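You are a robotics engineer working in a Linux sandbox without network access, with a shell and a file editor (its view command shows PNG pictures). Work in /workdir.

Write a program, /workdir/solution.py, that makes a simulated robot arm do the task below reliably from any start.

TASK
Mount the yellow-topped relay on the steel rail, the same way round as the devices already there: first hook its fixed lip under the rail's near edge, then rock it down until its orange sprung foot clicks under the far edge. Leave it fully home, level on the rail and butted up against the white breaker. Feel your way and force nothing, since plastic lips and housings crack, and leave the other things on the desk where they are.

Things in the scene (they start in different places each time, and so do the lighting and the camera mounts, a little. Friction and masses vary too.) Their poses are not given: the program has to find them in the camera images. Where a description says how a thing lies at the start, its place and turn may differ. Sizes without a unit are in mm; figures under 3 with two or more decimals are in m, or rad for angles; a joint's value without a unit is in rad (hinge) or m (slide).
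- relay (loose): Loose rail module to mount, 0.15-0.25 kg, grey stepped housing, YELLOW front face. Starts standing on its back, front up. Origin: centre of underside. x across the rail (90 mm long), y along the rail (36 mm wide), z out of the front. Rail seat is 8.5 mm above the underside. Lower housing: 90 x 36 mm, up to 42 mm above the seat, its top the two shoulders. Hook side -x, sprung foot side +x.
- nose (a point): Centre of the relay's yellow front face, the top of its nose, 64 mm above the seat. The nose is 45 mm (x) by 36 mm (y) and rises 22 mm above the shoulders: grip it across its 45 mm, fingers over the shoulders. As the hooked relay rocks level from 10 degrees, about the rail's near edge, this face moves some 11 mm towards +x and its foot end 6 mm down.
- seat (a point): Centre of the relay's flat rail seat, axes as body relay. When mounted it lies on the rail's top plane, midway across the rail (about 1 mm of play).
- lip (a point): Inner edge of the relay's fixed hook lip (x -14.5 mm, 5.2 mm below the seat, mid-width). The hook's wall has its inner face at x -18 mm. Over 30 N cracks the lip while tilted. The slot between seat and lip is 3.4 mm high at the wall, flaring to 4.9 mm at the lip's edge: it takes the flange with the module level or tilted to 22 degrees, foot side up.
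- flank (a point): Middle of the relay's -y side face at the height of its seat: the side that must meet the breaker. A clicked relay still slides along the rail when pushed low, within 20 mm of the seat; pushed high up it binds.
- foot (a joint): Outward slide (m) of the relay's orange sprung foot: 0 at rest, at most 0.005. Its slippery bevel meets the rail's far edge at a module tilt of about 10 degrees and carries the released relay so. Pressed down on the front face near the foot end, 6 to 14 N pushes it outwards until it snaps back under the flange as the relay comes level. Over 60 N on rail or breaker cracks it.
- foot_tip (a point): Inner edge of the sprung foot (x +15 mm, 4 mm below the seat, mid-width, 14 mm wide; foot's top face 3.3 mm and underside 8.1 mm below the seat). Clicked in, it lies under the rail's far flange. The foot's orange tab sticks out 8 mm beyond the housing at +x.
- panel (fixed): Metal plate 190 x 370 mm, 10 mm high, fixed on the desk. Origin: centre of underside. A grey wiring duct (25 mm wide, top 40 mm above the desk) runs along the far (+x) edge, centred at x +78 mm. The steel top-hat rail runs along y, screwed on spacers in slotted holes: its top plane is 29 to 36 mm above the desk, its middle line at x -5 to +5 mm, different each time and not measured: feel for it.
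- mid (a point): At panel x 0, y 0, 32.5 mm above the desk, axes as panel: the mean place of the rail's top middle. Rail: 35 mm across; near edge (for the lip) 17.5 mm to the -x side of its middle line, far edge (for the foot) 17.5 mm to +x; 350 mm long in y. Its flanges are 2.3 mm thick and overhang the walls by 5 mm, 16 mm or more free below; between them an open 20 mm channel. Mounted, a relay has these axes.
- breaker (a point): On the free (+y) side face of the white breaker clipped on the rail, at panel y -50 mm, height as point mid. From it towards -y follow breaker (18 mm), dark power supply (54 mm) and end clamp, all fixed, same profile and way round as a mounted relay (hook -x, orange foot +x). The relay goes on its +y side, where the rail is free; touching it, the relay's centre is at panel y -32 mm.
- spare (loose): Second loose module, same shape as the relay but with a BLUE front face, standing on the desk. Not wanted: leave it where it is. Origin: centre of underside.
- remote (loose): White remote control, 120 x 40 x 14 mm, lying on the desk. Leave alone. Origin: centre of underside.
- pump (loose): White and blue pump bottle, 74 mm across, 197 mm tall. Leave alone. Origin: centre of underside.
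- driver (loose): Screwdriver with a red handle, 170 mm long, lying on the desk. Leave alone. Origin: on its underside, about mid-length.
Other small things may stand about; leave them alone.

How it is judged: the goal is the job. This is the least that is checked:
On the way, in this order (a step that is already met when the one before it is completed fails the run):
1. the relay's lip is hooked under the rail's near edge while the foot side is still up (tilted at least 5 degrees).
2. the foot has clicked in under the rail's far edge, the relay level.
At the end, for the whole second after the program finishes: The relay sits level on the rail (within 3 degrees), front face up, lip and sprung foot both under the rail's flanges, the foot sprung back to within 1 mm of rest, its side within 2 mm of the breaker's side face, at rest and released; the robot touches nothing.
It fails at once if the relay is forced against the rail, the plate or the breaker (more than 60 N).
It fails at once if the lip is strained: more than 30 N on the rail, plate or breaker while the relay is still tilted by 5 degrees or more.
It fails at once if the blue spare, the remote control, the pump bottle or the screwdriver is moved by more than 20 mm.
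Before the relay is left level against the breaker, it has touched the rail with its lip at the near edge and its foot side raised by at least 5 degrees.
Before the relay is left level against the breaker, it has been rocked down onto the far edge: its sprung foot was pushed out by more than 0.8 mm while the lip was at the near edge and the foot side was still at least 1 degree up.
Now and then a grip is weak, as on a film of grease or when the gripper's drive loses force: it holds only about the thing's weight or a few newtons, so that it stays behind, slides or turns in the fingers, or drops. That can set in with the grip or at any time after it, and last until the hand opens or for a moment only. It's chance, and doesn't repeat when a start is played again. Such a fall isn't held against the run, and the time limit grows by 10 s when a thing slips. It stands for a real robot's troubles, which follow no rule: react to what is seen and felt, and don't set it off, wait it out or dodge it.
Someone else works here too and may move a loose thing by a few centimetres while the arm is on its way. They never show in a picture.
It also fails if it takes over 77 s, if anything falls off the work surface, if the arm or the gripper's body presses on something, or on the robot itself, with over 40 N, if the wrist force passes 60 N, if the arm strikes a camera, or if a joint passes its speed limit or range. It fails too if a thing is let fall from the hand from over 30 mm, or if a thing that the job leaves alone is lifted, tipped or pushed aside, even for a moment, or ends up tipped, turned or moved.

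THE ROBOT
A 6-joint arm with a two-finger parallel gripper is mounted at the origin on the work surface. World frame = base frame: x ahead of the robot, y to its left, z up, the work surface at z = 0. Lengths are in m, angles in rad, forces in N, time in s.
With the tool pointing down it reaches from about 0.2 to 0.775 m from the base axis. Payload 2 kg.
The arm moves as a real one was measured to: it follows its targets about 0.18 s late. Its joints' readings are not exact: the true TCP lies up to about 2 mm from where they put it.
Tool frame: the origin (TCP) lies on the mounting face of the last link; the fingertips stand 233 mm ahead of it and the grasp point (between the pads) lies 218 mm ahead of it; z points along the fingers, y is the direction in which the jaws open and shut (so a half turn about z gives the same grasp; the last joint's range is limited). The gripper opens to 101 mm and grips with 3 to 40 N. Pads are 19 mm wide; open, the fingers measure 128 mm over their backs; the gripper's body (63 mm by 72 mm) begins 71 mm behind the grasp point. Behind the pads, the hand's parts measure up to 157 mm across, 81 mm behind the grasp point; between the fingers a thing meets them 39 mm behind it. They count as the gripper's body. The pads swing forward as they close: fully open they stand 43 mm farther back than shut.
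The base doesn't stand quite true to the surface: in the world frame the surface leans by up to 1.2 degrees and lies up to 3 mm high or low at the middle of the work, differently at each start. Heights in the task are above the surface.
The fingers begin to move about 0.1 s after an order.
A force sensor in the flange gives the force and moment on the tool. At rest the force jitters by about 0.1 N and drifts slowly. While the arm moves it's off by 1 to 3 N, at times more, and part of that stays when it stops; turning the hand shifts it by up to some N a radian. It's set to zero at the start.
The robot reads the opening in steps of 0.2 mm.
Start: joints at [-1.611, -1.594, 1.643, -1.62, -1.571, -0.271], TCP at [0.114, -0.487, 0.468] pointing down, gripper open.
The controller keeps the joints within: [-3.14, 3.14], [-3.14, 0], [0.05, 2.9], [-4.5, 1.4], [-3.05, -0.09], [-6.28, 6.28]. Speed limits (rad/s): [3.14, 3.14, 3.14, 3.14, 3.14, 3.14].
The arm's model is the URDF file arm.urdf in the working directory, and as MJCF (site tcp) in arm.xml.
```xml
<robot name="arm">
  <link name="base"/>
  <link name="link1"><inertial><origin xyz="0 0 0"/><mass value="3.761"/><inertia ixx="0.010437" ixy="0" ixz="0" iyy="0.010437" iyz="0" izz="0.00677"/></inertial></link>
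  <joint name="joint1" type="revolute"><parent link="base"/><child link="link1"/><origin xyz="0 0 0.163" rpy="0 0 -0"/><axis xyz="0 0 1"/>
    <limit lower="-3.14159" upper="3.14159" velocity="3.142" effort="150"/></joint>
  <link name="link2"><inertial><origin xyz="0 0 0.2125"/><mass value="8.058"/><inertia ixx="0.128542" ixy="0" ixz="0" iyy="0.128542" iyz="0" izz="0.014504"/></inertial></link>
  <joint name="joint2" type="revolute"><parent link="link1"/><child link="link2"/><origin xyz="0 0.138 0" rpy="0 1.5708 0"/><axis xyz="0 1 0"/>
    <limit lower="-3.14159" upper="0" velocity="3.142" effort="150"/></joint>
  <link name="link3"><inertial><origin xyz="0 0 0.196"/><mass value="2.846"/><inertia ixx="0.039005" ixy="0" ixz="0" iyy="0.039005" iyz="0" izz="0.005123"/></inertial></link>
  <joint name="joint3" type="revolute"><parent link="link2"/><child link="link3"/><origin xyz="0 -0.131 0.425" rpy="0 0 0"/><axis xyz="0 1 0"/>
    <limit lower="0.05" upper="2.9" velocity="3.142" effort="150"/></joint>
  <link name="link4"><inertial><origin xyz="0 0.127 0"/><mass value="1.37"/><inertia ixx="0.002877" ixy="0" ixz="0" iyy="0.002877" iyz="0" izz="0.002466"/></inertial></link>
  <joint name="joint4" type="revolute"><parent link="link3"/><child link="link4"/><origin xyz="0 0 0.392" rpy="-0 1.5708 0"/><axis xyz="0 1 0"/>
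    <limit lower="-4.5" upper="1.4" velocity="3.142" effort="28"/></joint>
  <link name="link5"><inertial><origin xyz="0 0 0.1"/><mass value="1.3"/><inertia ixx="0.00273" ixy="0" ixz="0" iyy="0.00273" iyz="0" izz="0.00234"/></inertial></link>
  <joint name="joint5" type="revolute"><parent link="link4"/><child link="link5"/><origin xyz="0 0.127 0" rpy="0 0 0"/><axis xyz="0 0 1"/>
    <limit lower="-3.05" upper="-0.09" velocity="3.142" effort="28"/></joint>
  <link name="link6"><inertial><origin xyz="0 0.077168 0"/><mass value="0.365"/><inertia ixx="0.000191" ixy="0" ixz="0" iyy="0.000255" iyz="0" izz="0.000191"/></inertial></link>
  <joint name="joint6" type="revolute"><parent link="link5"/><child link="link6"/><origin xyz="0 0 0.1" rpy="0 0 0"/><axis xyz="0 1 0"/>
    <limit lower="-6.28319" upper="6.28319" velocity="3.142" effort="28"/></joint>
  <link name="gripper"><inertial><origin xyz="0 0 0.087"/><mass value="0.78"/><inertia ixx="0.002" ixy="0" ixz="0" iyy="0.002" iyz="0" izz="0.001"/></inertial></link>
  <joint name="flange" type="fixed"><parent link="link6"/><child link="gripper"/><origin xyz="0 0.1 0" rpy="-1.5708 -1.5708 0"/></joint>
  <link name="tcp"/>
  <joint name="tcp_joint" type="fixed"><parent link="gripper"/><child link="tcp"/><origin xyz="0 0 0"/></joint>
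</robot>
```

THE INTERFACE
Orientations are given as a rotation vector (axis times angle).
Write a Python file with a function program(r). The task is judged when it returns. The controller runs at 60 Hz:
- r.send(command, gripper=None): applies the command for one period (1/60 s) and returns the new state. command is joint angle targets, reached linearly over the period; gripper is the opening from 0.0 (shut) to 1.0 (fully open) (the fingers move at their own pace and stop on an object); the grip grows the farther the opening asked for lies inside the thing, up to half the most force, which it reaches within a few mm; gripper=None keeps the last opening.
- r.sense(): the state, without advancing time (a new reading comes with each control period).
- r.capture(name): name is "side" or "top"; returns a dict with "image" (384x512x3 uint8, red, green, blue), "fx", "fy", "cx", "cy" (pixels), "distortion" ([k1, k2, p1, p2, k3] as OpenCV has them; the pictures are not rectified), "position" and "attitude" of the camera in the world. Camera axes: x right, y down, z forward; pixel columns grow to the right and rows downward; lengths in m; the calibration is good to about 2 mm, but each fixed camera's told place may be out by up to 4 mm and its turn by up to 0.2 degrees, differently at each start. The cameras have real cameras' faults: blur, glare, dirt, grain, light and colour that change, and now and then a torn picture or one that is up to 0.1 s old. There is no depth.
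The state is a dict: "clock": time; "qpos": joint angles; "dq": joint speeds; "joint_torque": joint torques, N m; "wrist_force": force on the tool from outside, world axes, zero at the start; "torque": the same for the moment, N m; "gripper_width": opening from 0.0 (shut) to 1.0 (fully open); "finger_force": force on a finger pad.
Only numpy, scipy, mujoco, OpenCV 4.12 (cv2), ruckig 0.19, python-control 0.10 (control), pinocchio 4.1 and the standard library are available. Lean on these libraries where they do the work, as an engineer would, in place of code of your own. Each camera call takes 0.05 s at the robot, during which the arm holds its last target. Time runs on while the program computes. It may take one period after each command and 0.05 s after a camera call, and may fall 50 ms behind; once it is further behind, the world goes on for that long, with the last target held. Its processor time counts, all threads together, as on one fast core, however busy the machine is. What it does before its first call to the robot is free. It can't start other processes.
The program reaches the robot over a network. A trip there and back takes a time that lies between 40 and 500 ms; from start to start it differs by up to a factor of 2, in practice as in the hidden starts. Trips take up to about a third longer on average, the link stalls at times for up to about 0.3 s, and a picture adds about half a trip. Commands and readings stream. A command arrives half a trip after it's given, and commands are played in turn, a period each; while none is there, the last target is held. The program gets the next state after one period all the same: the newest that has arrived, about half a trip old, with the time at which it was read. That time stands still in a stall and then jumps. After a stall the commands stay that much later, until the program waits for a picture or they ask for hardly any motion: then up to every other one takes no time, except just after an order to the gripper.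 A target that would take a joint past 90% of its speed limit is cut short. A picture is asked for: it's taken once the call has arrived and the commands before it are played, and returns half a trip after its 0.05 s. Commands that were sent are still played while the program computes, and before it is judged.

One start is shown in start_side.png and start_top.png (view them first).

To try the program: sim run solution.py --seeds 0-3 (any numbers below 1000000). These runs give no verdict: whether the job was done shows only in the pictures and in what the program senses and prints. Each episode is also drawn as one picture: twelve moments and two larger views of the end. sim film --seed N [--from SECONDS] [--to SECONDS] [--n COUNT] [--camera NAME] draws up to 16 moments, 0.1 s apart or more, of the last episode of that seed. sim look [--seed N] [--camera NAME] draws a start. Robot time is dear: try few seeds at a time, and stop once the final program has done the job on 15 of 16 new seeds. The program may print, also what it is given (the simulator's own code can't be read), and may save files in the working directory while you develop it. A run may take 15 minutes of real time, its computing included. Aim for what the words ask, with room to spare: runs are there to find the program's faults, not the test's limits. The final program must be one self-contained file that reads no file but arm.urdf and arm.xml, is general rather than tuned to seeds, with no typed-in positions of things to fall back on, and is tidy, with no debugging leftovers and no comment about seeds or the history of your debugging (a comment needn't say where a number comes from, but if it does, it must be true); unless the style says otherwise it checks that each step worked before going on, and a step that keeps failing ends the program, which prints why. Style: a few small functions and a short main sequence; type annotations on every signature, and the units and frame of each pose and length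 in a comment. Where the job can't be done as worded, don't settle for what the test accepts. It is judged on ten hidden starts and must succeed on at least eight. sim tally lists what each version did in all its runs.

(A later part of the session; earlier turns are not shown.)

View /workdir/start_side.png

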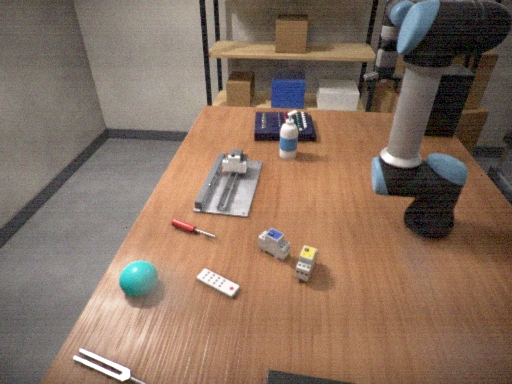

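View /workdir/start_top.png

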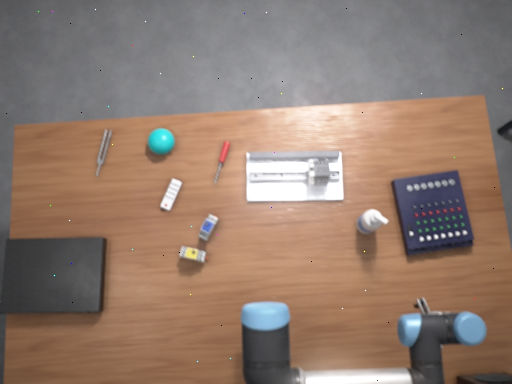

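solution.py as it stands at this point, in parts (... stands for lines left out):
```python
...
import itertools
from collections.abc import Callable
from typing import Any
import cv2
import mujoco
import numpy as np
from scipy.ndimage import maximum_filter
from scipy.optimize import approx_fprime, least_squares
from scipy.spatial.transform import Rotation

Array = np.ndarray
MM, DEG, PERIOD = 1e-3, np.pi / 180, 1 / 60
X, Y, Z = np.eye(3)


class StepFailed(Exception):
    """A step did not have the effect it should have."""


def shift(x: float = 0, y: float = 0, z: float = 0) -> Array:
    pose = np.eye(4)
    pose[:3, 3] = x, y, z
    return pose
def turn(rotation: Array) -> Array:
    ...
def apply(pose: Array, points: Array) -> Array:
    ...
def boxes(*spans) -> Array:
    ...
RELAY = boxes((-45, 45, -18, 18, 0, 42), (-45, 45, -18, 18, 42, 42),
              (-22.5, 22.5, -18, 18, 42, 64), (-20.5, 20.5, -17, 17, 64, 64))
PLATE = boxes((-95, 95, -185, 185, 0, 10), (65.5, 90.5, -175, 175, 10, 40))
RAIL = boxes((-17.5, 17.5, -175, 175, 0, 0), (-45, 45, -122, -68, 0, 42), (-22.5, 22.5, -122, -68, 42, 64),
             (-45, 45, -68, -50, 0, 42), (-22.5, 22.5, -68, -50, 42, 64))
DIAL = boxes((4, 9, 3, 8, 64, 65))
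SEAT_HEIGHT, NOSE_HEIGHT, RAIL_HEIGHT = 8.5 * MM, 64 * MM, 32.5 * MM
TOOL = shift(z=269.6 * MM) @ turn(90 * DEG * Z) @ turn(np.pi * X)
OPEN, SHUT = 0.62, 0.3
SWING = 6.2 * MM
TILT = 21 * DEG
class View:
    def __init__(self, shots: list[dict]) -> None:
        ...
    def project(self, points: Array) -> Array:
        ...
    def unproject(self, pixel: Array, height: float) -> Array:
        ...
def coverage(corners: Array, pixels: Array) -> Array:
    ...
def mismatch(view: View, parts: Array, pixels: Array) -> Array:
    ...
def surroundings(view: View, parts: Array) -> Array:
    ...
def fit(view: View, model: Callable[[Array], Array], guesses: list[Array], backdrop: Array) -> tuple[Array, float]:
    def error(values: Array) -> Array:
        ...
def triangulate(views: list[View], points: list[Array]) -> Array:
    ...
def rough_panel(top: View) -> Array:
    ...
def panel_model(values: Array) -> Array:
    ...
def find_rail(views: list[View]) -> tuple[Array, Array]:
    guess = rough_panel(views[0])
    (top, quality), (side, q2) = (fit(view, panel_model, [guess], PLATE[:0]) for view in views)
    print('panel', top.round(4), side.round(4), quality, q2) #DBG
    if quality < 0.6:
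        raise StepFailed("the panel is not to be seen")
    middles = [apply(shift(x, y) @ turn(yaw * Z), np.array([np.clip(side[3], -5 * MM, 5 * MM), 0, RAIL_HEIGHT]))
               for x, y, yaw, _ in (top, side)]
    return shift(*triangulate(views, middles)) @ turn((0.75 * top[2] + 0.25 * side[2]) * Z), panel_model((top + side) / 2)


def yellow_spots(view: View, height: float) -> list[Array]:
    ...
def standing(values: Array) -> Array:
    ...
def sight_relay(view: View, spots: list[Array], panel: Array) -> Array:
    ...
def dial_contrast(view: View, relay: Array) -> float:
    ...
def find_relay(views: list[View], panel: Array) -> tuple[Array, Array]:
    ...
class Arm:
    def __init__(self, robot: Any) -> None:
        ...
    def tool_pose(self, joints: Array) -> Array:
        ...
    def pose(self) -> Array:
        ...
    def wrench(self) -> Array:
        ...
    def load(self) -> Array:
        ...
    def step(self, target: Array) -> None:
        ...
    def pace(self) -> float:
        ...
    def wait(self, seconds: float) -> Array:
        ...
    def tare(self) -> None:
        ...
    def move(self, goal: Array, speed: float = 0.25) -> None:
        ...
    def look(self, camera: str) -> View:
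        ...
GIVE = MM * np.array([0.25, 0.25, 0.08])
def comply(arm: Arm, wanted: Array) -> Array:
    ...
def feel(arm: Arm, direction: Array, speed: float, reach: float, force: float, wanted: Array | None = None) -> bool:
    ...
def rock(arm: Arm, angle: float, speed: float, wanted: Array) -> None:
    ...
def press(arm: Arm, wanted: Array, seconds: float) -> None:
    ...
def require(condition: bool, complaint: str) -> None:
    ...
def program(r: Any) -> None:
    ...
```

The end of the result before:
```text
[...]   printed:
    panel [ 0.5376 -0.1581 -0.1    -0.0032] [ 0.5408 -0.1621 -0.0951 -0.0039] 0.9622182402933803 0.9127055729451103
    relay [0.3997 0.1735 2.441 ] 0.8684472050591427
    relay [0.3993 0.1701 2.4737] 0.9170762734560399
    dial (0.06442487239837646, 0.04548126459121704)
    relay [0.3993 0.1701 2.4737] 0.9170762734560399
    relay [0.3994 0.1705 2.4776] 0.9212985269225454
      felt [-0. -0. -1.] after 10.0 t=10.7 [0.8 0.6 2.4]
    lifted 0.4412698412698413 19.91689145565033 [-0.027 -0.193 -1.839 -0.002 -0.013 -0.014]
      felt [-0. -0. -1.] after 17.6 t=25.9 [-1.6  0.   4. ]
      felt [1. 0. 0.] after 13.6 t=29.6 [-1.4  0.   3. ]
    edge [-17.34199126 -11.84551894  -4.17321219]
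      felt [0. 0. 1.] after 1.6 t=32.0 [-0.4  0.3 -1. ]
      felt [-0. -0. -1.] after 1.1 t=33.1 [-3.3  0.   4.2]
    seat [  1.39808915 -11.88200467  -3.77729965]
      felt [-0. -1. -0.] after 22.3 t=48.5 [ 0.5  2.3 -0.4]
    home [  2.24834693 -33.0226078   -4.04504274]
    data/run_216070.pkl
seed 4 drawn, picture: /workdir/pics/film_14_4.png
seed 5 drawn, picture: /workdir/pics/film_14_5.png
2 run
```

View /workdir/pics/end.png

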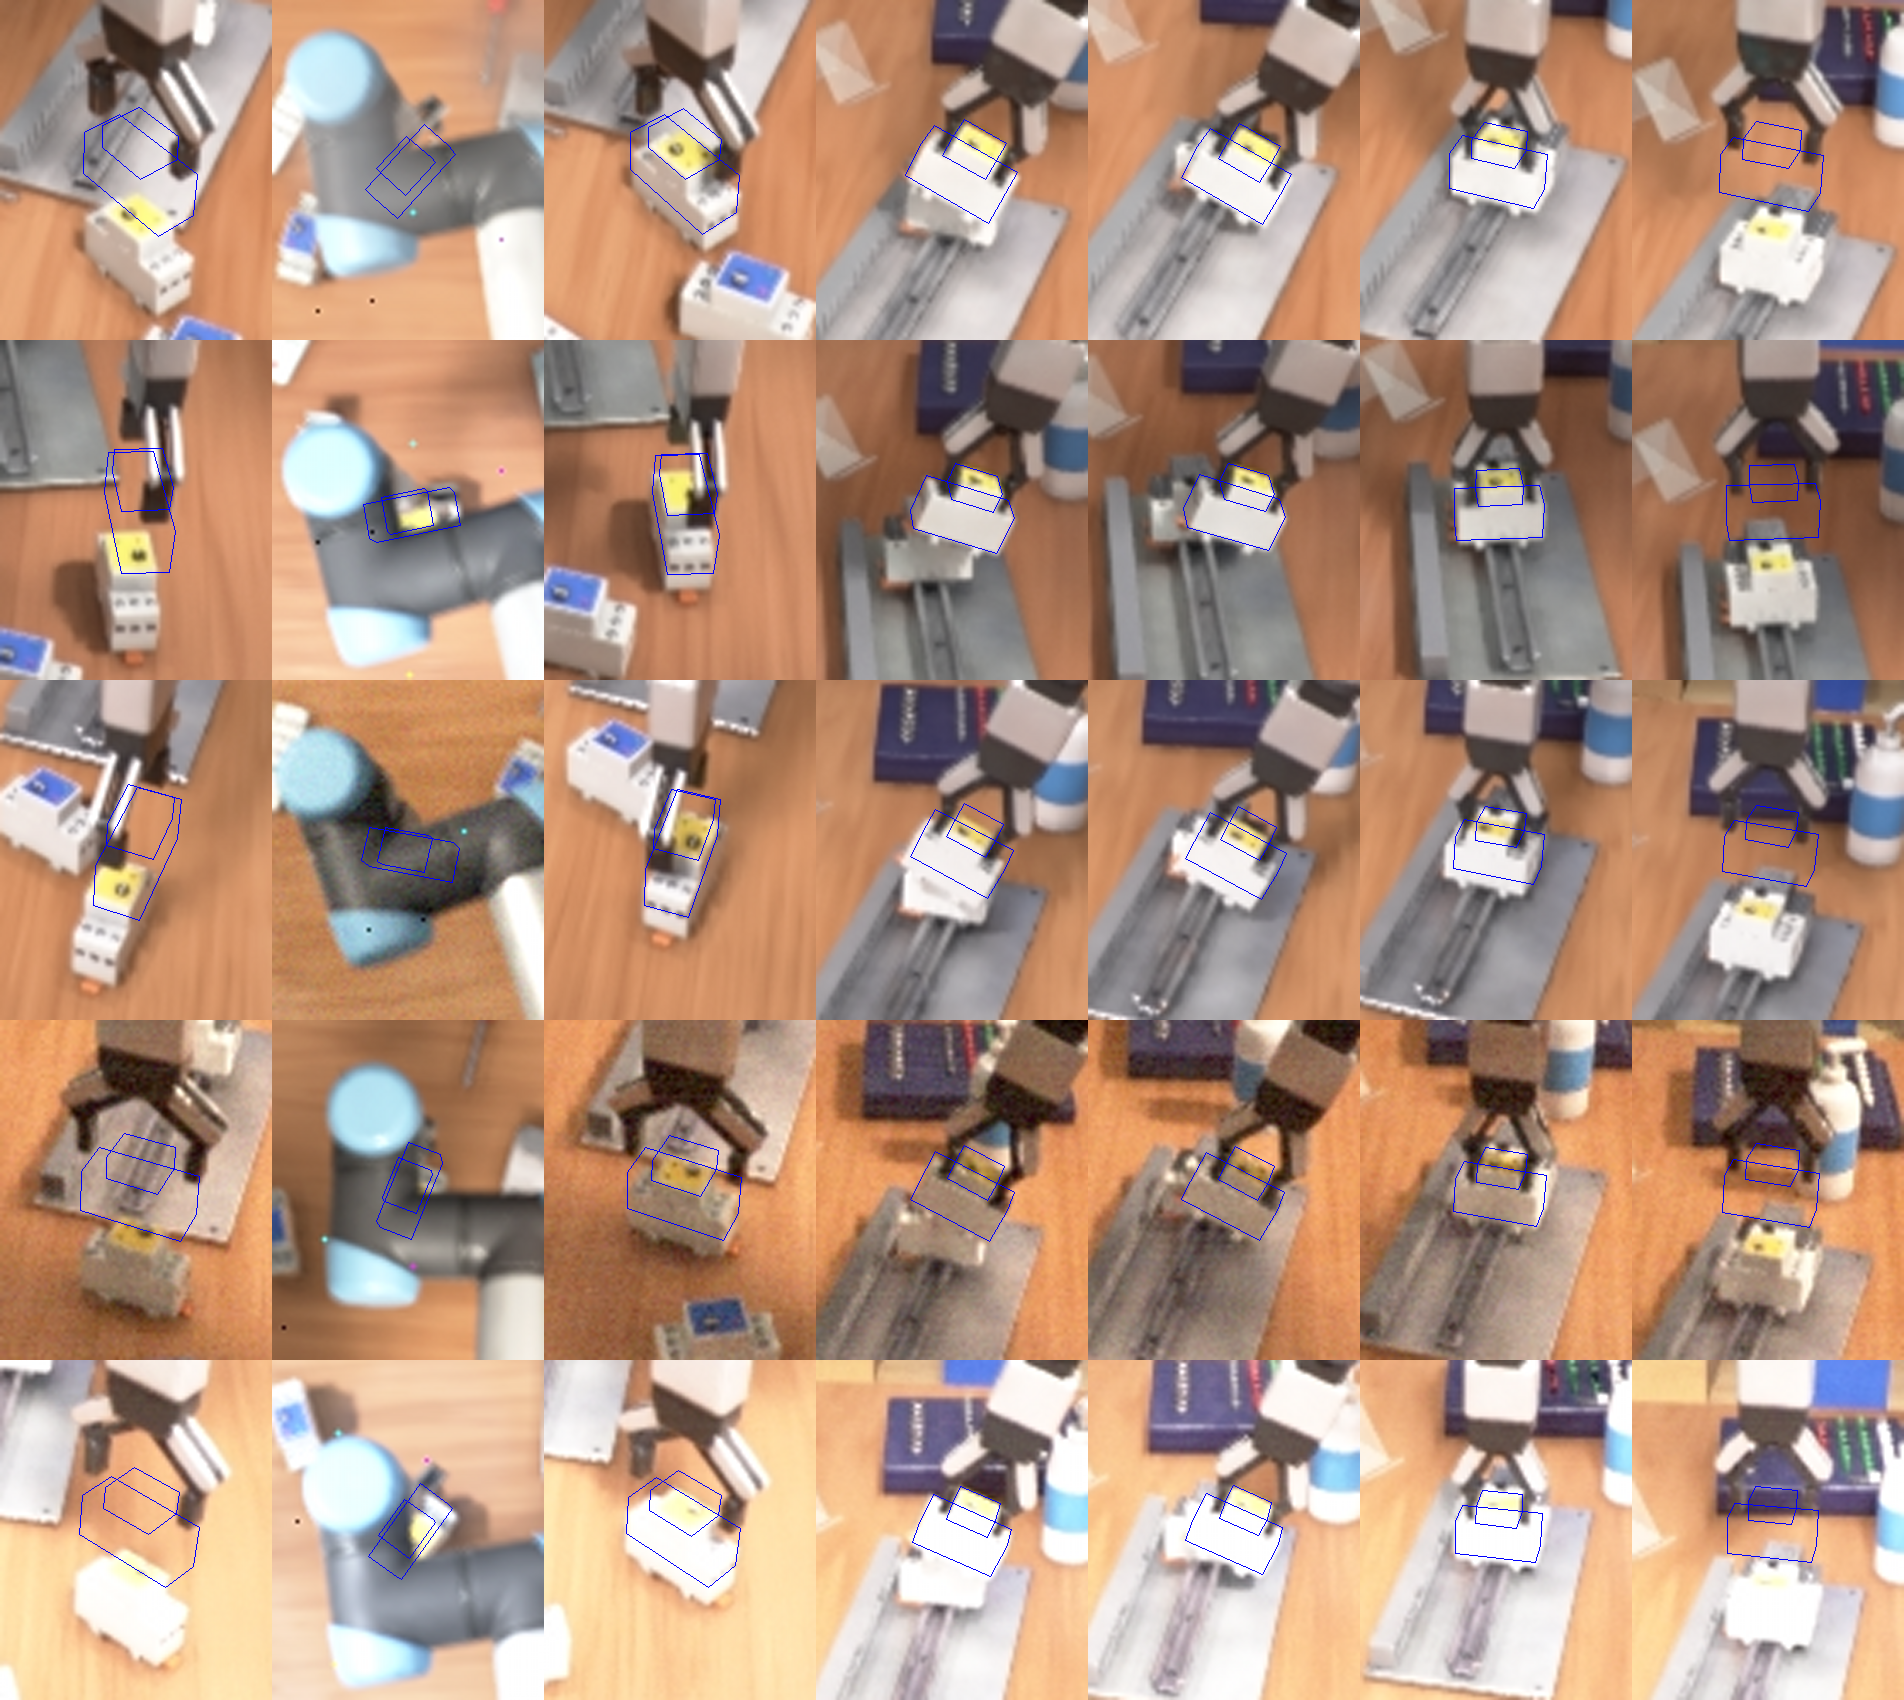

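```bash
cd /workdir; mkdir -p old; cp solution.py old/v1.py; cp data/r?.pkl old/; cat > solution.py <<'E'
"""Mount the yellow relay on the rail: hook its lip, rock it down, push it up to the breaker.

Units are m, rad, N and s. Poses are 4x4 matrices, in the world frame unless said otherwise.
  relay frame: centre of the relay's seat; x towards its foot, z out of its yellow face.
  hand frame:  fixed to the tool, where the relay frame lies when the relay is properly held.
  panel frame: centre of the plate's underside; x towards the duct, z up.
  rail frame:  middle of the rail's top plane at panel y = 0; axes as the panel's.
"""
import itertools
from collections.abc import Callable
from typing import Any, NamedTuple

import cv2
import mujoco
import numpy as np
from scipy.ndimage import maximum_filter
from scipy.optimize import approx_fprime, least_squares
from scipy.spatial.transform import Rotation

Array = np.ndarray
MM, DEG, PERIOD = 1e-3, np.pi / 180, 1 / 60
X, Y, Z = np.eye(3)
STILL = np.zeros(3)


class StepFailed(Exception):
    """A step did not have the effect it should have."""


class NotHeld(Exception):
    """The relay is not in the hand and has to be looked for."""


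def shift(x: float = 0, y: float = 0, z: float = 0) -> Array:
    """Pose of a translation (m)."""
    pose = np.eye(4)
    pose[:3, 3] = x, y, z
    return pose


def turn(rotation: Array) -> Array:
    """Pose of a rotation vector (rad)."""
    pose = np.eye(4)
    pose[:3, :3] = Rotation.from_rotvec(rotation).as_matrix()
    return pose


def apply(pose: Array, points: Array) -> Array:
    """Carry points (m) from the pose's own frame into its parent frame."""
    return points @ pose[:3, :3].T + pose[:3, 3]


def boxes(*spans: tuple[float, ...]) -> Array:
    """The eight corners (m) of each box given as (x0, x1, y0, y1, z0, z1) in mm."""
    return MM * np.array([list(itertools.product(*np.reshape(span, (3, 2)))) for span in spans])


# Shapes for the cameras. Each box has one colour and hides those listed before it.
RELAY = boxes((-45, 45, -18, 18, 0, 42), (-45, 45, -18, 18, 42, 42),  # relay frame: housing, shoulders,
              (-22.5, 22.5, -18, 18, 42, 64), (-20.5, 20.5, -17, 17, 64, 64))  # nose, yellow face
DIAL = boxes((4, 9, 3, 8, 64, 65))  # relay frame: the dark dial on the yellow face
PLATE = boxes((-95, 95, -185, 185, 0, 10), (65.5, 90.5, -175, 175, 10, 40))  # panel frame: plate, duct
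RAIL = boxes((-17.5, 17.5, -175, 175, 0, 0),  # rail frame: rail,
             (-45, 45, -122, -68, 0, 42), (-22.5, 22.5, -122, -68, 42, 64),  # power supply,
             (-45, 45, -68, -50, 0, 42), (-22.5, 22.5, -68, -50, 42, 64))  # breaker
GRIPPING_FINGERS = boxes((-35, -22.5, -9, 9, 42, 80), (22.5, 35, -9, 9, 42, 80))  # hand frame
WIDE_FINGERS = boxes((-55, -40, -9, 9, 56, 95), (40, 55, -9, 9, 56, 95), (-75, 75, -14, 14, 95, 160))  # hand frame

NOSE = 64 * MM * Z  # m, relay frame: centre of the yellow face
HOOK = -18 * MM  # m, relay x of the hook wall's inner face
SEAT_HEIGHT, RAIL_HEIGHT = 8.5 * MM, 32.5 * MM  # m above the desk: standing relay's seat, mean rail top
MOUNT_Y, HOME_Y = -10 * MM, -32 * MM  # m, rail y of the relay's centre: being mounted, against the breaker
TILT = 21 * DEG  # foot side up by enough for the foot to clear the far flange

TOOL = shift(z=269.6 * MM) @ turn(90 * DEG * Z) @ turn(np.pi * X)  # TCP in the hand frame
SHUT_TIP = TOOL[2, 3] - 233 * MM  # m, hand z of the shut fingers' tips
WIDE, LOOSE, SQUEEZE = 0.8, 0.55, 0.3  # openings: coming down, around the nose, gripping it
SWING = 3.6 * MM  # m along hand -z that the fingertips advance from LOOSE to gripping
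FIRM = 12.0  # N, least finger force of a sound grip
WEIGHT = 2.0  # N, the relay's mean weight
HAND_MOMENT, RELAY_MOMENT = 2.0, 0.45  # N m of gravity on the force sensor per sine of the tilt
GIVE = MM * np.array([0.25, 0.25, 0.08])  # m/s per N of force error, along the hand's axes
TRIES = 4


# ---------------------------------------------------------------- seeing

class View:
    """One camera's picture, the median of three so as to shed torn ones, and its calibration."""

    def __init__(self, robot: Any, camera: str, correction: Array = STILL) -> None:
        """The correction (m, world) is added to the camera's told place."""
        shots = [robot.capture(camera) for _ in range(3)]
        shot = shots[0]
        self.matrix = np.array([[shot["fx"], 0, shot["cx"]], [0, shot["fy"], shot["cy"]], [0, 0, 1]])
        self.distortion = np.asarray(shot["distortion"], float)
        self.position = shot["position"] + correction
        self.axes = Rotation.from_rotvec(shot["attitude"]).as_matrix()
        self.image = np.median([s["image"] for s in shots], axis=0).astype(np.float32)
        light = self.image.mean(axis=2, keepdims=True)
        self.tints = np.dstack([(self.image - light) / (light + 30), 0.15 * light / 255])  # little changed by shade

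    def project(self, points: Array) -> Array:
        """Pixels (column, row) of points (m, world)."""
        local = (points.reshape(-1, 3) - self.position) @ self.axes
        return cv2.projectPoints(local, STILL, STILL, self.matrix, self.distortion)[0][:, 0]

    def unproject(self, pixel: Array, height: float) -> Array:
        """The point (m, world) at world z = height that shows in a pixel."""
        flat = cv2.undistortPoints(np.array([[pixel]], float), self.matrix, self.distortion)[0, 0]
        ray = self.axes @ np.append(flat, 1)
        return self.position + ray * (height - self.position[2]) / ray[2]

    def mask(self, points: Array, margin: int) -> Array:
        """Which pixels lie within a margin (pixels) of the outline of points (m, world)."""
        hull = cv2.convexHull(self.project(points).round().astype(np.int32))
        inside = cv2.fillConvexPoly(np.zeros(self.image.shape[:2], np.uint8), hull, 1)
        return cv2.dilate(inside, np.ones((2 * margin + 1,) * 2)) > 0

    def colour(self, points: Array) -> Array:
        """Mean red, green and blue at points (m, world)."""
        return np.mean([cv2.getRectSubPix(self.image, (1, 1), tuple(p))[0, 0] for p in self.project(points)], axis=0)


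class Panel(NamedTuple):
    """What the cameras tell about the fixed things."""
    rail: Array  # pose of the rail frame
    parts: Array  # box corners (m, world)
    corrections: dict[str, Array]  # m, world: shift of each camera that makes the two agree on the rail


def mismatch(view: View, parts: Array, pixels: Array) -> Array:
    """What boxes (m, world), each in its best colour, leave unexplained in pixels; at most 1 in norm."""
    layers, bare = [], np.ones(len(pixels))
    for corners in view.project(parts).reshape(-1, 8, 2)[::-1]:
        hull = cv2.convexHull(np.float32(corners))[:, 0]
        normals = (np.roll(hull, -1, axis=0) - hull)[:, ::-1] * [1, -1]
        normals /= np.linalg.norm(normals, axis=1, keepdims=True)
        outside = (normals @ pixels.T - (normals * hull).sum(axis=1, keepdims=True)).max(axis=0)
        layers.append(bare * (0.5 - 0.5 * np.tanh(outside)))
        bare = bare - layers[-1]
    shares, seen = np.array(layers + [bare]), view.tints[pixels[:, 1], pixels[:, 0]]
    paints = np.linalg.solve(shares @ shares.T + 0.1 * np.eye(len(shares)), shares @ seen)
    return (seen - shares.T @ paints).ravel() / np.linalg.norm(seen - seen.mean(axis=0))


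def fit(views: list[View], model: Callable[[Array], Array], guesses: list[Array],
        backdrop: Array = PLATE[:0], stiffness: Array | float = 0.0) -> tuple[Array, float]:
    """Fit a model (values -> boxes; m, world) from its best guess, to which the stiffness ties it.

    Returns the values and the share of the pictures' variance around the model that it explains.
    """
    def around(parts: Array) -> list[Array]:
        return [np.argwhere(view.mask(parts, 4))[:, ::-1] for view in views]

    def error(values: Array, guess: Array) -> Array:
        parts = np.vstack([backdrop, model(values)])
        return np.hstack([*(mismatch(view, parts, pixels) for view, pixels in zip(views, regions)),
                          stiffness * (values - guess)])

    regions = around(np.array([model(guess) for guess in guesses]))
    best = first = min(guesses, key=lambda guess: np.linalg.norm(error(guess, guess)))
    for _ in range(2):
        regions = around(model(best))
        best = least_squares(error, best, lambda values, guess: approx_fprime(values, error, 2e-4, guess),
                             args=(first,), x_scale="jac", ftol=1e-3, max_nfev=12).x
    return best, 1 - np.sum(error(best, best) ** 2) / len(views)


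def triangulate(views: list[View], points: list[Array]) -> Array:
    """Likeliest place of a point that each camera has located at its nominal height (m, world)."""
    normal = np.outer(Z, Z) / (3.5 * MM) ** 2
    total = normal @ points[0]
    for view, point in zip(views, points):
        ray = point - view.position
        weight = (np.eye(3) - np.outer(ray, ray) / (ray @ ray)) / ((2.3 * MM) ** 2 + (0.12 * DEG) ** 2 * (ray @ ray))
        normal, total = normal + weight, total + weight @ point
    return np.linalg.solve(normal, total)


def rough_panel(top: View) -> Array:
    """World x, y (m) and yaw (rad) of the plate-sized grey rectangle in reach, its x away from the robot."""
    cell, half = 5 * MM, 46
    ticks = np.arange(-1, 1, cell)
    corners = (len(ticks) - 1) * np.array([[0, 0], [1, 0], [1, 1], [0, 1]])
    pixels = top.project(np.c_[ticks[corners], np.full(4, PLATE[0, -1, 2])])
    warp = cv2.getPerspectiveTransform(np.float32(pixels), np.float32(corners))
    red, _, blue = cv2.split(cv2.warpPerspective(top.image, warp, (len(ticks), len(ticks))))
    grey = np.clip((blue - red) / (blue + red + 1), -0.2, -0.03)
    cells = cell * np.stack(np.meshgrid(*[np.arange(-half, half + 1)] * 2), axis=-1)
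    reach = np.hypot(*np.meshgrid(*[ticks[half:-half]] * 2))
    matches = []
    for yaw in np.arange(-90, 90, 3) * DEG:
        outside = (np.abs(cells @ turn(yaw * Z)[:2, :2]) - PLATE[0, -1, :2]).max(axis=-1)
        inner, rim = outside < 0, (outside > 0) & (outside < 20 * MM)
        match = cv2.matchTemplate(grey, np.float32(inner / inner.sum() - rim / rim.sum()), cv2.TM_CCORR)
        _, score, _, at = cv2.minMaxLoc(match, np.uint8((reach > 0.25) & (reach < 0.775)))
        matches.append((score, yaw, *ticks[np.add(at, half)]))
    _, yaw, x, y = max(matches)
    return np.array([x, y, yaw if x * np.cos(yaw) + y * np.sin(yaw) > 0 else yaw + np.pi])


def find_panel(robot: Any) -> Panel:
    """Locate the plate and the rail on it in both cameras."""
    def model(values: Array) -> Array:
        x, y, yaw, across = values  # panel's world x, y (m) and yaw (rad); rail's panel x (m)
        return apply(shift(x, y) @ turn(yaw * Z), np.vstack([PLATE, RAIL + [across, 0, RAIL_HEIGHT]]))

    views = [View(robot, "top"), View(robot, "side")]
    guess = np.append(rough_panel(views[0]), 0)
    (top, top_quality), (side, side_quality) = (fit([view], model, [guess]) for view in views)
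    print('panel', top.round(4), side.round(4), round(top_quality, 2), round(side_quality, 2)) #DBG
    if top_quality + side_quality < 1.2:
        raise StepFailed("the panel is not to be seen")
    middle = np.array([np.clip(side[3], -5 * MM, 5 * MM), 0, RAIL_HEIGHT])  # m, panel frame
    seen = [apply(shift(x, y) @ turn(yaw * Z), middle) for x, y, yaw, _ in (top, side)]
    place = triangulate(views, seen)
    rail = shift(*place) @ turn((0.75 * top[2] + 0.25 * side[2]) * Z)
    return Panel(rail, apply(rail, np.vstack([PLATE - middle, RAIL])), dict(zip(("top", "side"), place - seen)))


def yellow_spots(view: View) -> list[tuple[float, View, Array]]:
    """Strength, view and pixel of each small yellow patch within the arm's reach."""
    red, green, blue = cv2.split(view.image)
    yellow = cv2.medianBlur(np.maximum(green - blue - 1.5 * np.abs(red - green), 0), 3)
    peak = cv2.GaussianBlur(yellow, (0, 0), 3) - cv2.GaussianBlur(yellow, (0, 0), 8)
    return [(peak[tuple(at)], view, at[::-1]) for at in np.argwhere((peak == maximum_filter(peak, 15)) & (peak > 3))
            if 0.2 < np.hypot(*view.unproject(at[::-1], SEAT_HEIGHT + NOSE[2])[:2]) < 0.775]


def find_relay(views: list[View], panel: Panel) -> Array:
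    """Pose of the relay, standing on the desk or leaning on the panel, from both cameras."""
    def pose(values: Array) -> Array:
        """Values: the nose's place (m), its lean about x and y, and its yaw (rad), all in the world."""
        return shift(*values[:3]) @ turn(np.append(values[3:5], 0)) @ turn(values[5] * Z) @ shift(*-NOSE)

    for _, seer, pixel in sorted(sum(map(yellow_spots, views), []), key=lambda spot: -spot[0])[:4]:
        guesses = [np.r_[seer.unproject(pixel, seat + NOSE[2]), 0, 0, yaw]
                   for seat in (SEAT_HEIGHT, RAIL_HEIGHT) for yaw in np.arange(0, 180, 15) * DEG]
        values, quality = fit(views, lambda v: apply(pose(v), RELAY), guesses, panel.parts,
                              stiffness=np.array([2, 2, 8, 0.3, 0.3, 0.1]))
        near, far = (sum(view.colour(apply(pose(values), DIAL * [way, way, 1])) for view in views) for way in (1, -1))
        red, green, blue = near + far
        print('relay', (values / [MM, MM, MM, DEG, DEG, DEG]).round(1), round(quality, 2), 'yellow %.2f dial %.2f' % (blue / min(red, green), near[:2].sum() / far[:2].sum())) #DBG
        if quality > 0.6 and blue < 0.95 * min(red, green):
            values[3:5] *= np.hypot(*values[3:5]) > 8 * DEG  # a slighter lean is the fit's noise
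            values[5] += np.pi * (near[:2].sum() > far[:2].sum())  # the dial marks the foot's end
            return pose(values)
    raise NotHeld("the relay is not to be seen with its front up")


def has_moved(before: View, now: View, relay: Array, hand: Array) -> bool:
    """Whether the relay has left its pose between two pictures, the wide open hand hiding part of it."""
    hidden = np.any([now.mask(part, 3) for part in apply(hand, WIDE_FINGERS)], axis=0)
    rows, columns = np.nonzero(before.mask(apply(relay, RELAY), 3) & ~hidden)
    height, width = hidden.shape

    def change(by: tuple[int, int]) -> float:
        there = now.tints[(rows + by[0]) % height, (columns + by[1]) % width]
        return np.var(there - before.tints[rows, columns], axis=0).sum()

    best = min(itertools.product(range(-12, 13), repeat=2), key=change)
    print('moved', best, round(change(best) / change((0, 0)), 2), round(change((0, 0)) / np.var(before.tints[rows, columns], axis=0).sum(), 2), len(rows)) #DBG
    return bool(np.hypot(*best) >= 2 and change(best) < 0.85 * change((0, 0)))


def held_offset(side: View, hand: Array, panel: Panel) -> Array:
    """Where the held relay shows (m, hand x and z): the sum of the camera's error and any slip."""
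    def model(values: Array) -> Array:
        relay, fingers = RELAY + [values[0], 0, values[1]], GRIPPING_FINGERS + values[0] * X
        return apply(hand, np.vstack([relay[:2], fingers, relay[2:]]))

    guesses = [MM * np.array(offset) for offset in itertools.product((-6, 0, 6), (-18, -12, -6, 0, 6))]
    offset, quality = fit([side], model, guesses, panel.parts, stiffness=5.0)
    print('held', (offset / MM).round(1), round(quality, 2)) #DBG
    return np.clip(offset, MM * np.array([-9, -22]), MM * np.array([9, 0]))


# ---------------------------------------------------------------- moving

class Arm:
    """The robot, commanded by poses of the hand frame."""

    def __init__(self, robot: Any) -> None:
        self.model = mujoco.MjModel.from_xml_path("arm.xml")
        self.data = mujoco.MjData(self.model)
        self.robot, self.state = robot, robot.sense()
        self.joints = np.array(self.state["qpos"])  # rad, as last commanded
        self.target = self.parked = self.pose()
        self.opening = 1.0
        self.zero = np.zeros(6)  # N and N m, world axes: the wrench when touching nothing
        self.backlog = 0  # periods by which a stall of the link still delays the commands

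    def tool_pose(self, joints: Array) -> Array:
        """Pose of the TCP for joint angles (rad)."""
        self.data.qpos[:] = joints
        mujoco.mj_kinematics(self.model, self.data)
        pose = shift(*self.data.site("tcp").xpos)
        pose[:3, :3] = self.data.site("tcp").xmat.reshape(3, 3)
        return pose

    def pose(self) -> Array:
        """Pose of the hand as last measured."""
        return self.tool_pose(self.state["qpos"]) @ np.linalg.inv(TOOL)

    def wrench(self) -> Array:
        """Force (N) and moment (N m) at the flange in world axes, less gravity's share."""
        held = self.opening == SQUEEZE
        gravity = (HAND_MOMENT + held * RELAY_MOMENT) * np.cross(self.pose()[:3, 2], Z)
        return np.r_[self.state["wrist_force"] + held * WEIGHT * Z, self.state["torque"] - gravity]

    def load(self) -> Array:
        """Contact force (N, hand axes); x and y come from the moment, which is far less noisy."""
        force, moment = (self.wrench() - self.zero).reshape(2, 3) @ self.target[:3, :3]
        return np.array([-moment[1] / TOOL[2, 3], moment[0] / TOOL[2, 3], force[2]])

    def step(self, target: Array) -> None:
        """Command a hand pose close to the last one, for one period."""
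        goal, jacobian = target @ TOOL, np.zeros((6, 6))
        for _ in range(2):
            now = self.tool_pose(self.joints)
            mujoco.mj_comPos(self.model, self.data)
            mujoco.mj_jacSite(self.model, self.data, jacobian[:3], jacobian[3:], self.model.site("tcp").id)
            twist = Rotation.from_matrix(goal[:3, :3] @ now[:3, :3].T).as_rotvec()
            self.joints = self.joints + np.linalg.solve(jacobian, np.r_[(goal - now)[:3, 3], twist])
        clock = self.state["clock"]
        self.target, self.state = target, self.robot.send(self.joints, self.opening)
        self.backlog = self.backlog + 1 if self.state["clock"] == clock else max(self.backlog - 1, 0)

    def creep(self, target: Array) -> None:
        """Step to a hand pose, sit out any stall of the link, and check that a gripped relay is still there."""
        self.step(target)
        while self.backlog > 1:
            self.step(target)
        if self.opening == SQUEEZE and self.state["gripper_width"] < SQUEEZE + 0.03:
            raise NotHeld("the relay has slipped out of the fingers")

    def wait(self, seconds: float) -> Array:
        """Hold still; returns the mean wrench."""
        readings = []
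        for _ in range(round(seconds / PERIOD)):
            self.creep(self.target)
            readings.append(self.wrench())
        return np.mean(readings, axis=0)

    def tare(self) -> None:
        """Come to rest and take the present wrench as that of touching nothing."""
        self.wait(0.35)
        self.zero = self.wait(0.15)

    def move(self, goal: Array, speed: float = 0.25) -> None:
        """Swing the hand smoothly round the base to a pose, at about this mean speed (m/s) at most."""
        bearings = [np.arctan2(pose[1, 3], pose[0, 3]) for pose in (self.target, goal)]
        start, end = (turn(-bearing * Z) @ pose for bearing, pose in zip(bearings, (self.target, goal)))
        twist = Rotation.from_matrix(start[:3, :3].T @ end[:3, :3]).as_rotvec()
        if abs(self.joints[5] - twist[2]) > 5.7:  # the long way round keeps the last joint in range
            twist *= 1 - 2 * np.pi / np.linalg.norm(twist)
        seconds = 0.4 + max(np.linalg.norm((goal - self.target)[:3, 3]) / speed, np.linalg.norm(twist) / 1.3)
        for u in np.linspace(0, 1, round(seconds / PERIOD))[1:]:
            share = u ** 3 * (10 - 15 * u + 6 * u * u)
            self.step(turn(np.interp(share, [0, 1], bearings) * Z) @ shift(*share * (end - start)[:3, 3])
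                      @ start @ turn(share * twist))


def glide(arm: Arm, seconds: float, motion: Array, keep: Array | None = None, stop: Array | None = None) -> bool:
    """Repeat a small motion (pose in the hand frame) every period; returns whether it was stopped.

    Across that motion the hand gives way so as to keep a contact force; it ends when the contact
    force reaches `stop`, and takes back what the target was ahead. Forces: N, hand axes.
    """
    give = GIVE if stop is None else GIVE * (stop == 0)
    for _ in range(round(seconds / PERIOD)):
        load = arm.load()
        if stop is not None and load @ stop > stop @ stop:
            arm.creep(arm.pose())
            arm.wait(0.2)
            print(f'  stop {stop} after {_ * PERIOD:.1f}s t={arm.state["clock"]:.1f}', arm.load().round(1)) #DBG
            return True
        if np.linalg.norm(load) > 26:
            arm.creep(arm.pose())
            raise StepFailed("the relay jams")
        drift = STILL if keep is None else np.clip(give * (load - keep), -2 * MM, 2 * MM)
        arm.creep(arm.target @ motion @ shift(*drift * PERIOD))
    return False


def feel(arm: Arm, direction: Array, speed: float, reach: float, force: float, keep: Array | None = None) -> bool:
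    """Move along a direction (hand axes) at a speed (m/s); whether a force (N) resisted within reach (m)."""
    return glide(arm, reach / speed, shift(*direction * speed * PERIOD), keep, -force * direction)


def rock(arm: Arm, tilt: float, speed: float, keep: Array | None = None, stop: Array | None = None,
         pivot: float = HOOK) -> bool:
    """Turn to a tilt (rad, foot side up) at a speed (rad/s) about the seat's line at hand x = pivot (m)."""
    angle = np.arcsin(arm.target[2, 0]) - tilt
    motion = shift(x=pivot) @ turn(np.sign(angle) * speed * PERIOD * Y) @ shift(x=-pivot)
    return glide(arm, abs(angle) / speed, motion, keep, stop)


# ---------------------------------------------------------------- the job

def persist(step: Callable[[int], Any], fault: type[Exception] = StepFailed) -> Any:
    """Run a step, telling it how often it has failed, until it works or has had its tries."""
    for failures in range(TRIES - 1):
        try:
            return step(failures)
        except fault as why:
            print(f"Trying again: {why}.")
    return step(TRIES - 1)


def grip(arm: Arm) -> None:
    """Take a fresh hold of the supported relay's nose, the fingertips resting on its shoulders."""
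    for _ in range(TRIES):
        arm.opening = LOOSE
        arm.tare()
        if not feel(arm, -Z, 5 * MM, 24 * MM, 3):
            raise NotHeld("the fingers have missed the relay's shoulders")
        arm.move(arm.target @ shift(z=SWING))
        for opening in np.linspace(LOOSE, SQUEEZE, 30):
            arm.opening = opening
            arm.creep(arm.target)
        arm.wait(0.2)
        print('grip', round(arm.state["gripper_width"] * 101, 1), round(arm.state["finger_force"], 1), (arm.pose()[:3, 3] / MM).round(1), arm.load().round(1)) #DBG
        if abs(arm.state["gripper_width"] * 101 * MM - 45 * MM) < 1.5 * MM and arm.state["finger_force"] > FIRM:
            return
    raise NotHeld("the fingers get no firm hold of the relay's nose")


def let_go(arm: Arm, height: float) -> None:
    """Open the fingers and draw them back by a height (m, hand z)."""
    arm.opening = max(arm.opening, LOOSE)
    arm.wait(0.3)
    arm.move(arm.target @ shift(z=height))


def overhead(arm: Arm, pose: Array) -> Array:
    """A hand pose lifted to the parked hand's height, clear of everything on the desk."""
    return shift(z=arm.parked[2, 3] - pose[2, 3]) @ pose


def pick(arm: Arm, panel: Panel) -> None:
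    """From the parked pose, find the relay, grip it and lift it."""
    top, side = (View(arm.robot, *camera) for camera in panel.corrections.items())
    relay = find_relay([top, side], panel)
    above = relay @ shift(z=24 * MM)  # the fingertips are still higher than the nose
    arm.opening = WIDE
    arm.move(overhead(arm, above), 0.5)
    arm.move(above)
    arm.wait(0.2)
    if has_moved(side, View(arm.robot, "side", panel.corrections["side"]), relay, above):
        raise NotHeld("the relay has been moved")
    arm.move(relay @ shift(y=2 * MM, z=7 * MM))
    grip(arm)
    arm.move(shift(z=0.11) @ arm.target)
    arm.wait(0.1)


def hook(arm: Arm, panel: Panel, failures: int) -> None:
    """Set the tilted relay's seat on the rail's near edge, slide the hook onto it and tug at the lip."""
    if failures:
        grip(arm)
        rock(arm, TILT, 8 * DEG, keep=2 * Z)
        feel(arm, -X, 8 * MM, 8 * MM, 4, keep=2 * Z)
        arm.move(arm.target @ shift(z=20 * MM))
    landing = (4.5, 4.5, 0.5, 8.5)[failures] * MM  # m, how far the seat's centre is to land beyond the edge
    touching = panel.rail @ shift(-17.5 * MM, MOUNT_Y) @ turn(-TILT * Y) @ shift(x=landing)
    arm.move(shift(z=0.085) @ touching)
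    arm.wait(0.3)
    across, sag = held_offset(View(arm.robot, "side", panel.corrections["side"]), arm.target, panel)
    arm.move(touching @ shift(x=-across, z=10 * MM - sag), 0.12)
    arm.tare()
    if not feel(arm, -Z, 5 * MM, 24 * MM - sag, 3):
        raise StepFailed("the rail is not to be felt")
    if sag < -9 * MM or arm.state["finger_force"] < FIRM:
        grip(arm)
    if not feel(arm, X, 5 * MM, 25 * MM, 4.5, keep=2.5 * Z):
        raise StepFailed("the hook has not met the rail's near edge")
    print('edge', (np.linalg.solve(panel.rail, arm.pose() @ shift(x=HOOK))[:3, 3] / MM).round(1)) #DBG
    rock(arm, 15 * DEG, 8 * DEG, keep=2 * (Z - X))
    if not feel(arm, Z, 2.5 * MM, 4.5 * MM, 3.5, keep=-0.5 * X):
        raise StepFailed("the lip is not under the flange")


def click(arm: Arm, failures: int) -> None:
    """Rock the hooked relay level and press it home, then check that its foot side can't be lifted."""
    if failures:
        grip(arm)
    else:
        feel(arm, -Z, 2.5 * MM, 3 * MM, 2)
        rock(arm, 11 * DEG, 8 * DEG, keep=4 * Z - 2 * X)
    rock(arm, -failures * DEG, 4 * DEG, keep=10 * Z - 2 * X)
    glide(arm, 0.8, np.eye(4), keep=16 * Z - X)
    glide(arm, 0.8, np.eye(4), keep=STILL)
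    latched = rock(arm, 5 * DEG, 4 * DEG, stop=-4 * Z, pivot=HOOK - 5 * MM)
    print('latched', latched, round(np.arcsin(arm.target[2, 0]) / DEG, 1)) #DBG
    rock(arm, 0, 6 * DEG, keep=2 * Z)
    if not latched:
        raise StepFailed("the foot has not clicked in")


def mount(arm: Arm, panel: Panel, failures: int) -> Array:
    """Fetch the relay and clip it on the rail; returns the pose in which the hand then holds it."""
    if not np.allclose(arm.target, arm.parked):
        let_go(arm, 40 * MM)
        arm.move(overhead(arm, arm.target), 0.4)
        arm.move(arm.parked, 0.5)
    pick(arm, panel)
    persist(lambda n: hook(arm, panel, n))
    persist(lambda n: click(arm, n))
    return arm.pose()


def push_home(arm: Arm, panel: Panel, mounted: Array) -> None:
    """Push the released relay along the rail, low on its flank, until the breaker stops it."""
    x, y, z = np.linalg.solve(panel.rail, mounted)[:3, 3]  # m, rail frame
    lean = turn(-15 * DEG * X)  # so that only the shut fingers' tips touch
    start = panel.rail @ shift(x, y + 40 * MM, z + 10 * MM) @ lean @ shift(z=-SHUT_TIP)
    let_go(arm, 35 * MM)
    arm.move(shift(z=0.07) @ start)
    arm.opening = 0.0
    arm.move(start, 0.15)
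    arm.tare()
    short = np.inf  # m, rail y that the relay has still to go
    for force in (7, 12, 16):
        if not feel(arm, -Y @ lean[:3, :3], 8 * MM, 50 * MM, force):
            break
        tip = np.linalg.solve(panel.rail, arm.pose() @ shift(z=SHUT_TIP))
        short = tip[1, 3] - (18 + 9.2) * MM - HOME_Y  # half the relay and half a leaning pad
        print('short', round(short / MM, 1)) #DBG
        if short < 9 * MM:
            break
    arm.move(arm.target @ shift(y=8 * MM))
    arm.move(arm.target @ shift(z=0.1))
    arm.wait(0.3)
    if abs(short) > 12 * MM:
        raise StepFailed("the relay has not come to a stop at the breaker")


def program(r: Any) -> None:
    """Find the panel, clip the relay on its rail and push it up to the breaker."""
    cv2.setNumThreads(1)
    arm = Arm(r)
    try:
        panel = persist(lambda _: find_panel(r))
        mounted = persist(lambda n: mount(arm, panel, n), NotHeld)
        push_home(arm, panel, mounted)
        print("The relay is latched on the rail and against the breaker.")
    except (StepFailed, NotHeld) as why:
        print(f"Giving up: {why}.")
E
cat > off.py <<'E'
import pickle,sys,time
from solution import *
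cv2.setNumThreads(1)
class R:
    def __init__(s,p): s.p=list(p)
    def capture(s,n): return s.p.pop(0)[2]
for s in (0,1,2,4,5):
    L,pics=pickle.load(open(f'old/r{s}.pkl','rb')); print('---',s); t=time.process_time()
    P=find_panel(R(pics)); r=R(pics); vs=[View(r,*c) for c in P.corrections.items()]
    rel=find_relay(vs,P); print(time.process_time()-t)
    g=[l for l in L if l['finger_force']>10][0]; print('touched nose z',g['pose'][2,3]*1e3+64)
    V=lambda k:View(R(pics[k:]),'side',P.corrections['side']); T=lambda k:L[pics[k][0]-1]['target']
    print(has_moved(vs[1],V(12),rel,T(12)))
    held_offset(V(15),T(15),P);held_offset(V(18),T(18),P); print(time.process_time()-t)
    for l in [L[pics[15][0]-1],L[pics[18][0]-1]]: print('grav',l['torque'][1]/np.cross(l['pose'][:3,2],Z)[1])
E
OMP_NUM_THREADS=1 python off.py
```

```text
--- 0
panel [ 0.5718 -0.0226 -0.215   0.0084] [ 0.5663 -0.0267 -0.2201  0.0052] 0.91 0.84
relay [548.5 236.6  74.    2.1   1.9 137.9] 0.88 yellow 0.62 dial 1.27
0.34619253600000005
touched nose z 78.78647809993589
moved (0, 0) 1.0 0.03 955
False
held [-1.4 -5.2] 0.74
held [-3.3 -0.6] 0.68
0.495191711
grav 3.376132775681551
grav 3.3543531554202937
--- 1
panel [ 0.5644 -0.0641  0.198   0.0032] [ 0.5683 -0.0771  0.1968 -0.0012] 0.97 0.95
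relay [432.  255.9  73.6   1.2   3.3  99.4] 0.91 yellow 0.60 dial 0.76
0.348495388
touched nose z 75.72445004034329
moved (0, 0) 1.0 0.0 628
False
held [-4.5 -4.4] 0.76
held [-4.1 -3.8] 0.76
0.480462539
grav 2.5215589445840796
grav 2.5227868286389468
--- 2
panel [ 0.5247 -0.1097 -0.1816  0.001 ] [ 0.5249 -0.1075 -0.1798  0.0023] 0.95 0.95
relay [493.1 298.5  73.7   2.   -2.7  76.5] 0.91 yellow 0.55 dial 0.69
0.329316634
touched nose z 76.9281254026879
moved (-3, -6) 0.06 0.97 860
True
held [ 4.3 10.9] 0.69
held [  1.9 -13.2] 0.66
0.475737396
grav 2.4142401412538126
grav 2.3840747686483432
--- 4
panel [ 0.5168 -0.1102 -0.1894  0.0052] [ 0.5218 -0.1157 -0.1786  0.0017] 0.96 0.89
relay [543.4 159.7  66.8  -0.6   2.1 161.5] 0.88 yellow 0.49 dial 0.67
0.33601169899999994
touched nose z 76.6372003491097
moved (0, 0) 1.0 0.15 1014
False
held [-7.  -6.2] 0.32
held [-3.9 -4.3] 0.69
0.4876021749999999
grav 1.935028151409475
grav 1.879139675522978
--- 5
panel [ 0.5376 -0.1581 -0.0999 -0.0031] [ 0.5408 -0.1621 -0.0951 -0.0039] 0.96 0.91
relay [400.3 171.3  74.4   3.5   1.1 139.9] 0.88 yellow 0.82 dial 0.94
0.327601912
touched nose z 75.63558278261017
moved (0, 0) 1.0 0.06 962
False
held [-1.8 -2.9] 0.41
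held [-3.8 -4.5] 0.62
0.48154357999999986
grav 2.710357751888372
grav 2.7473512487775587
```

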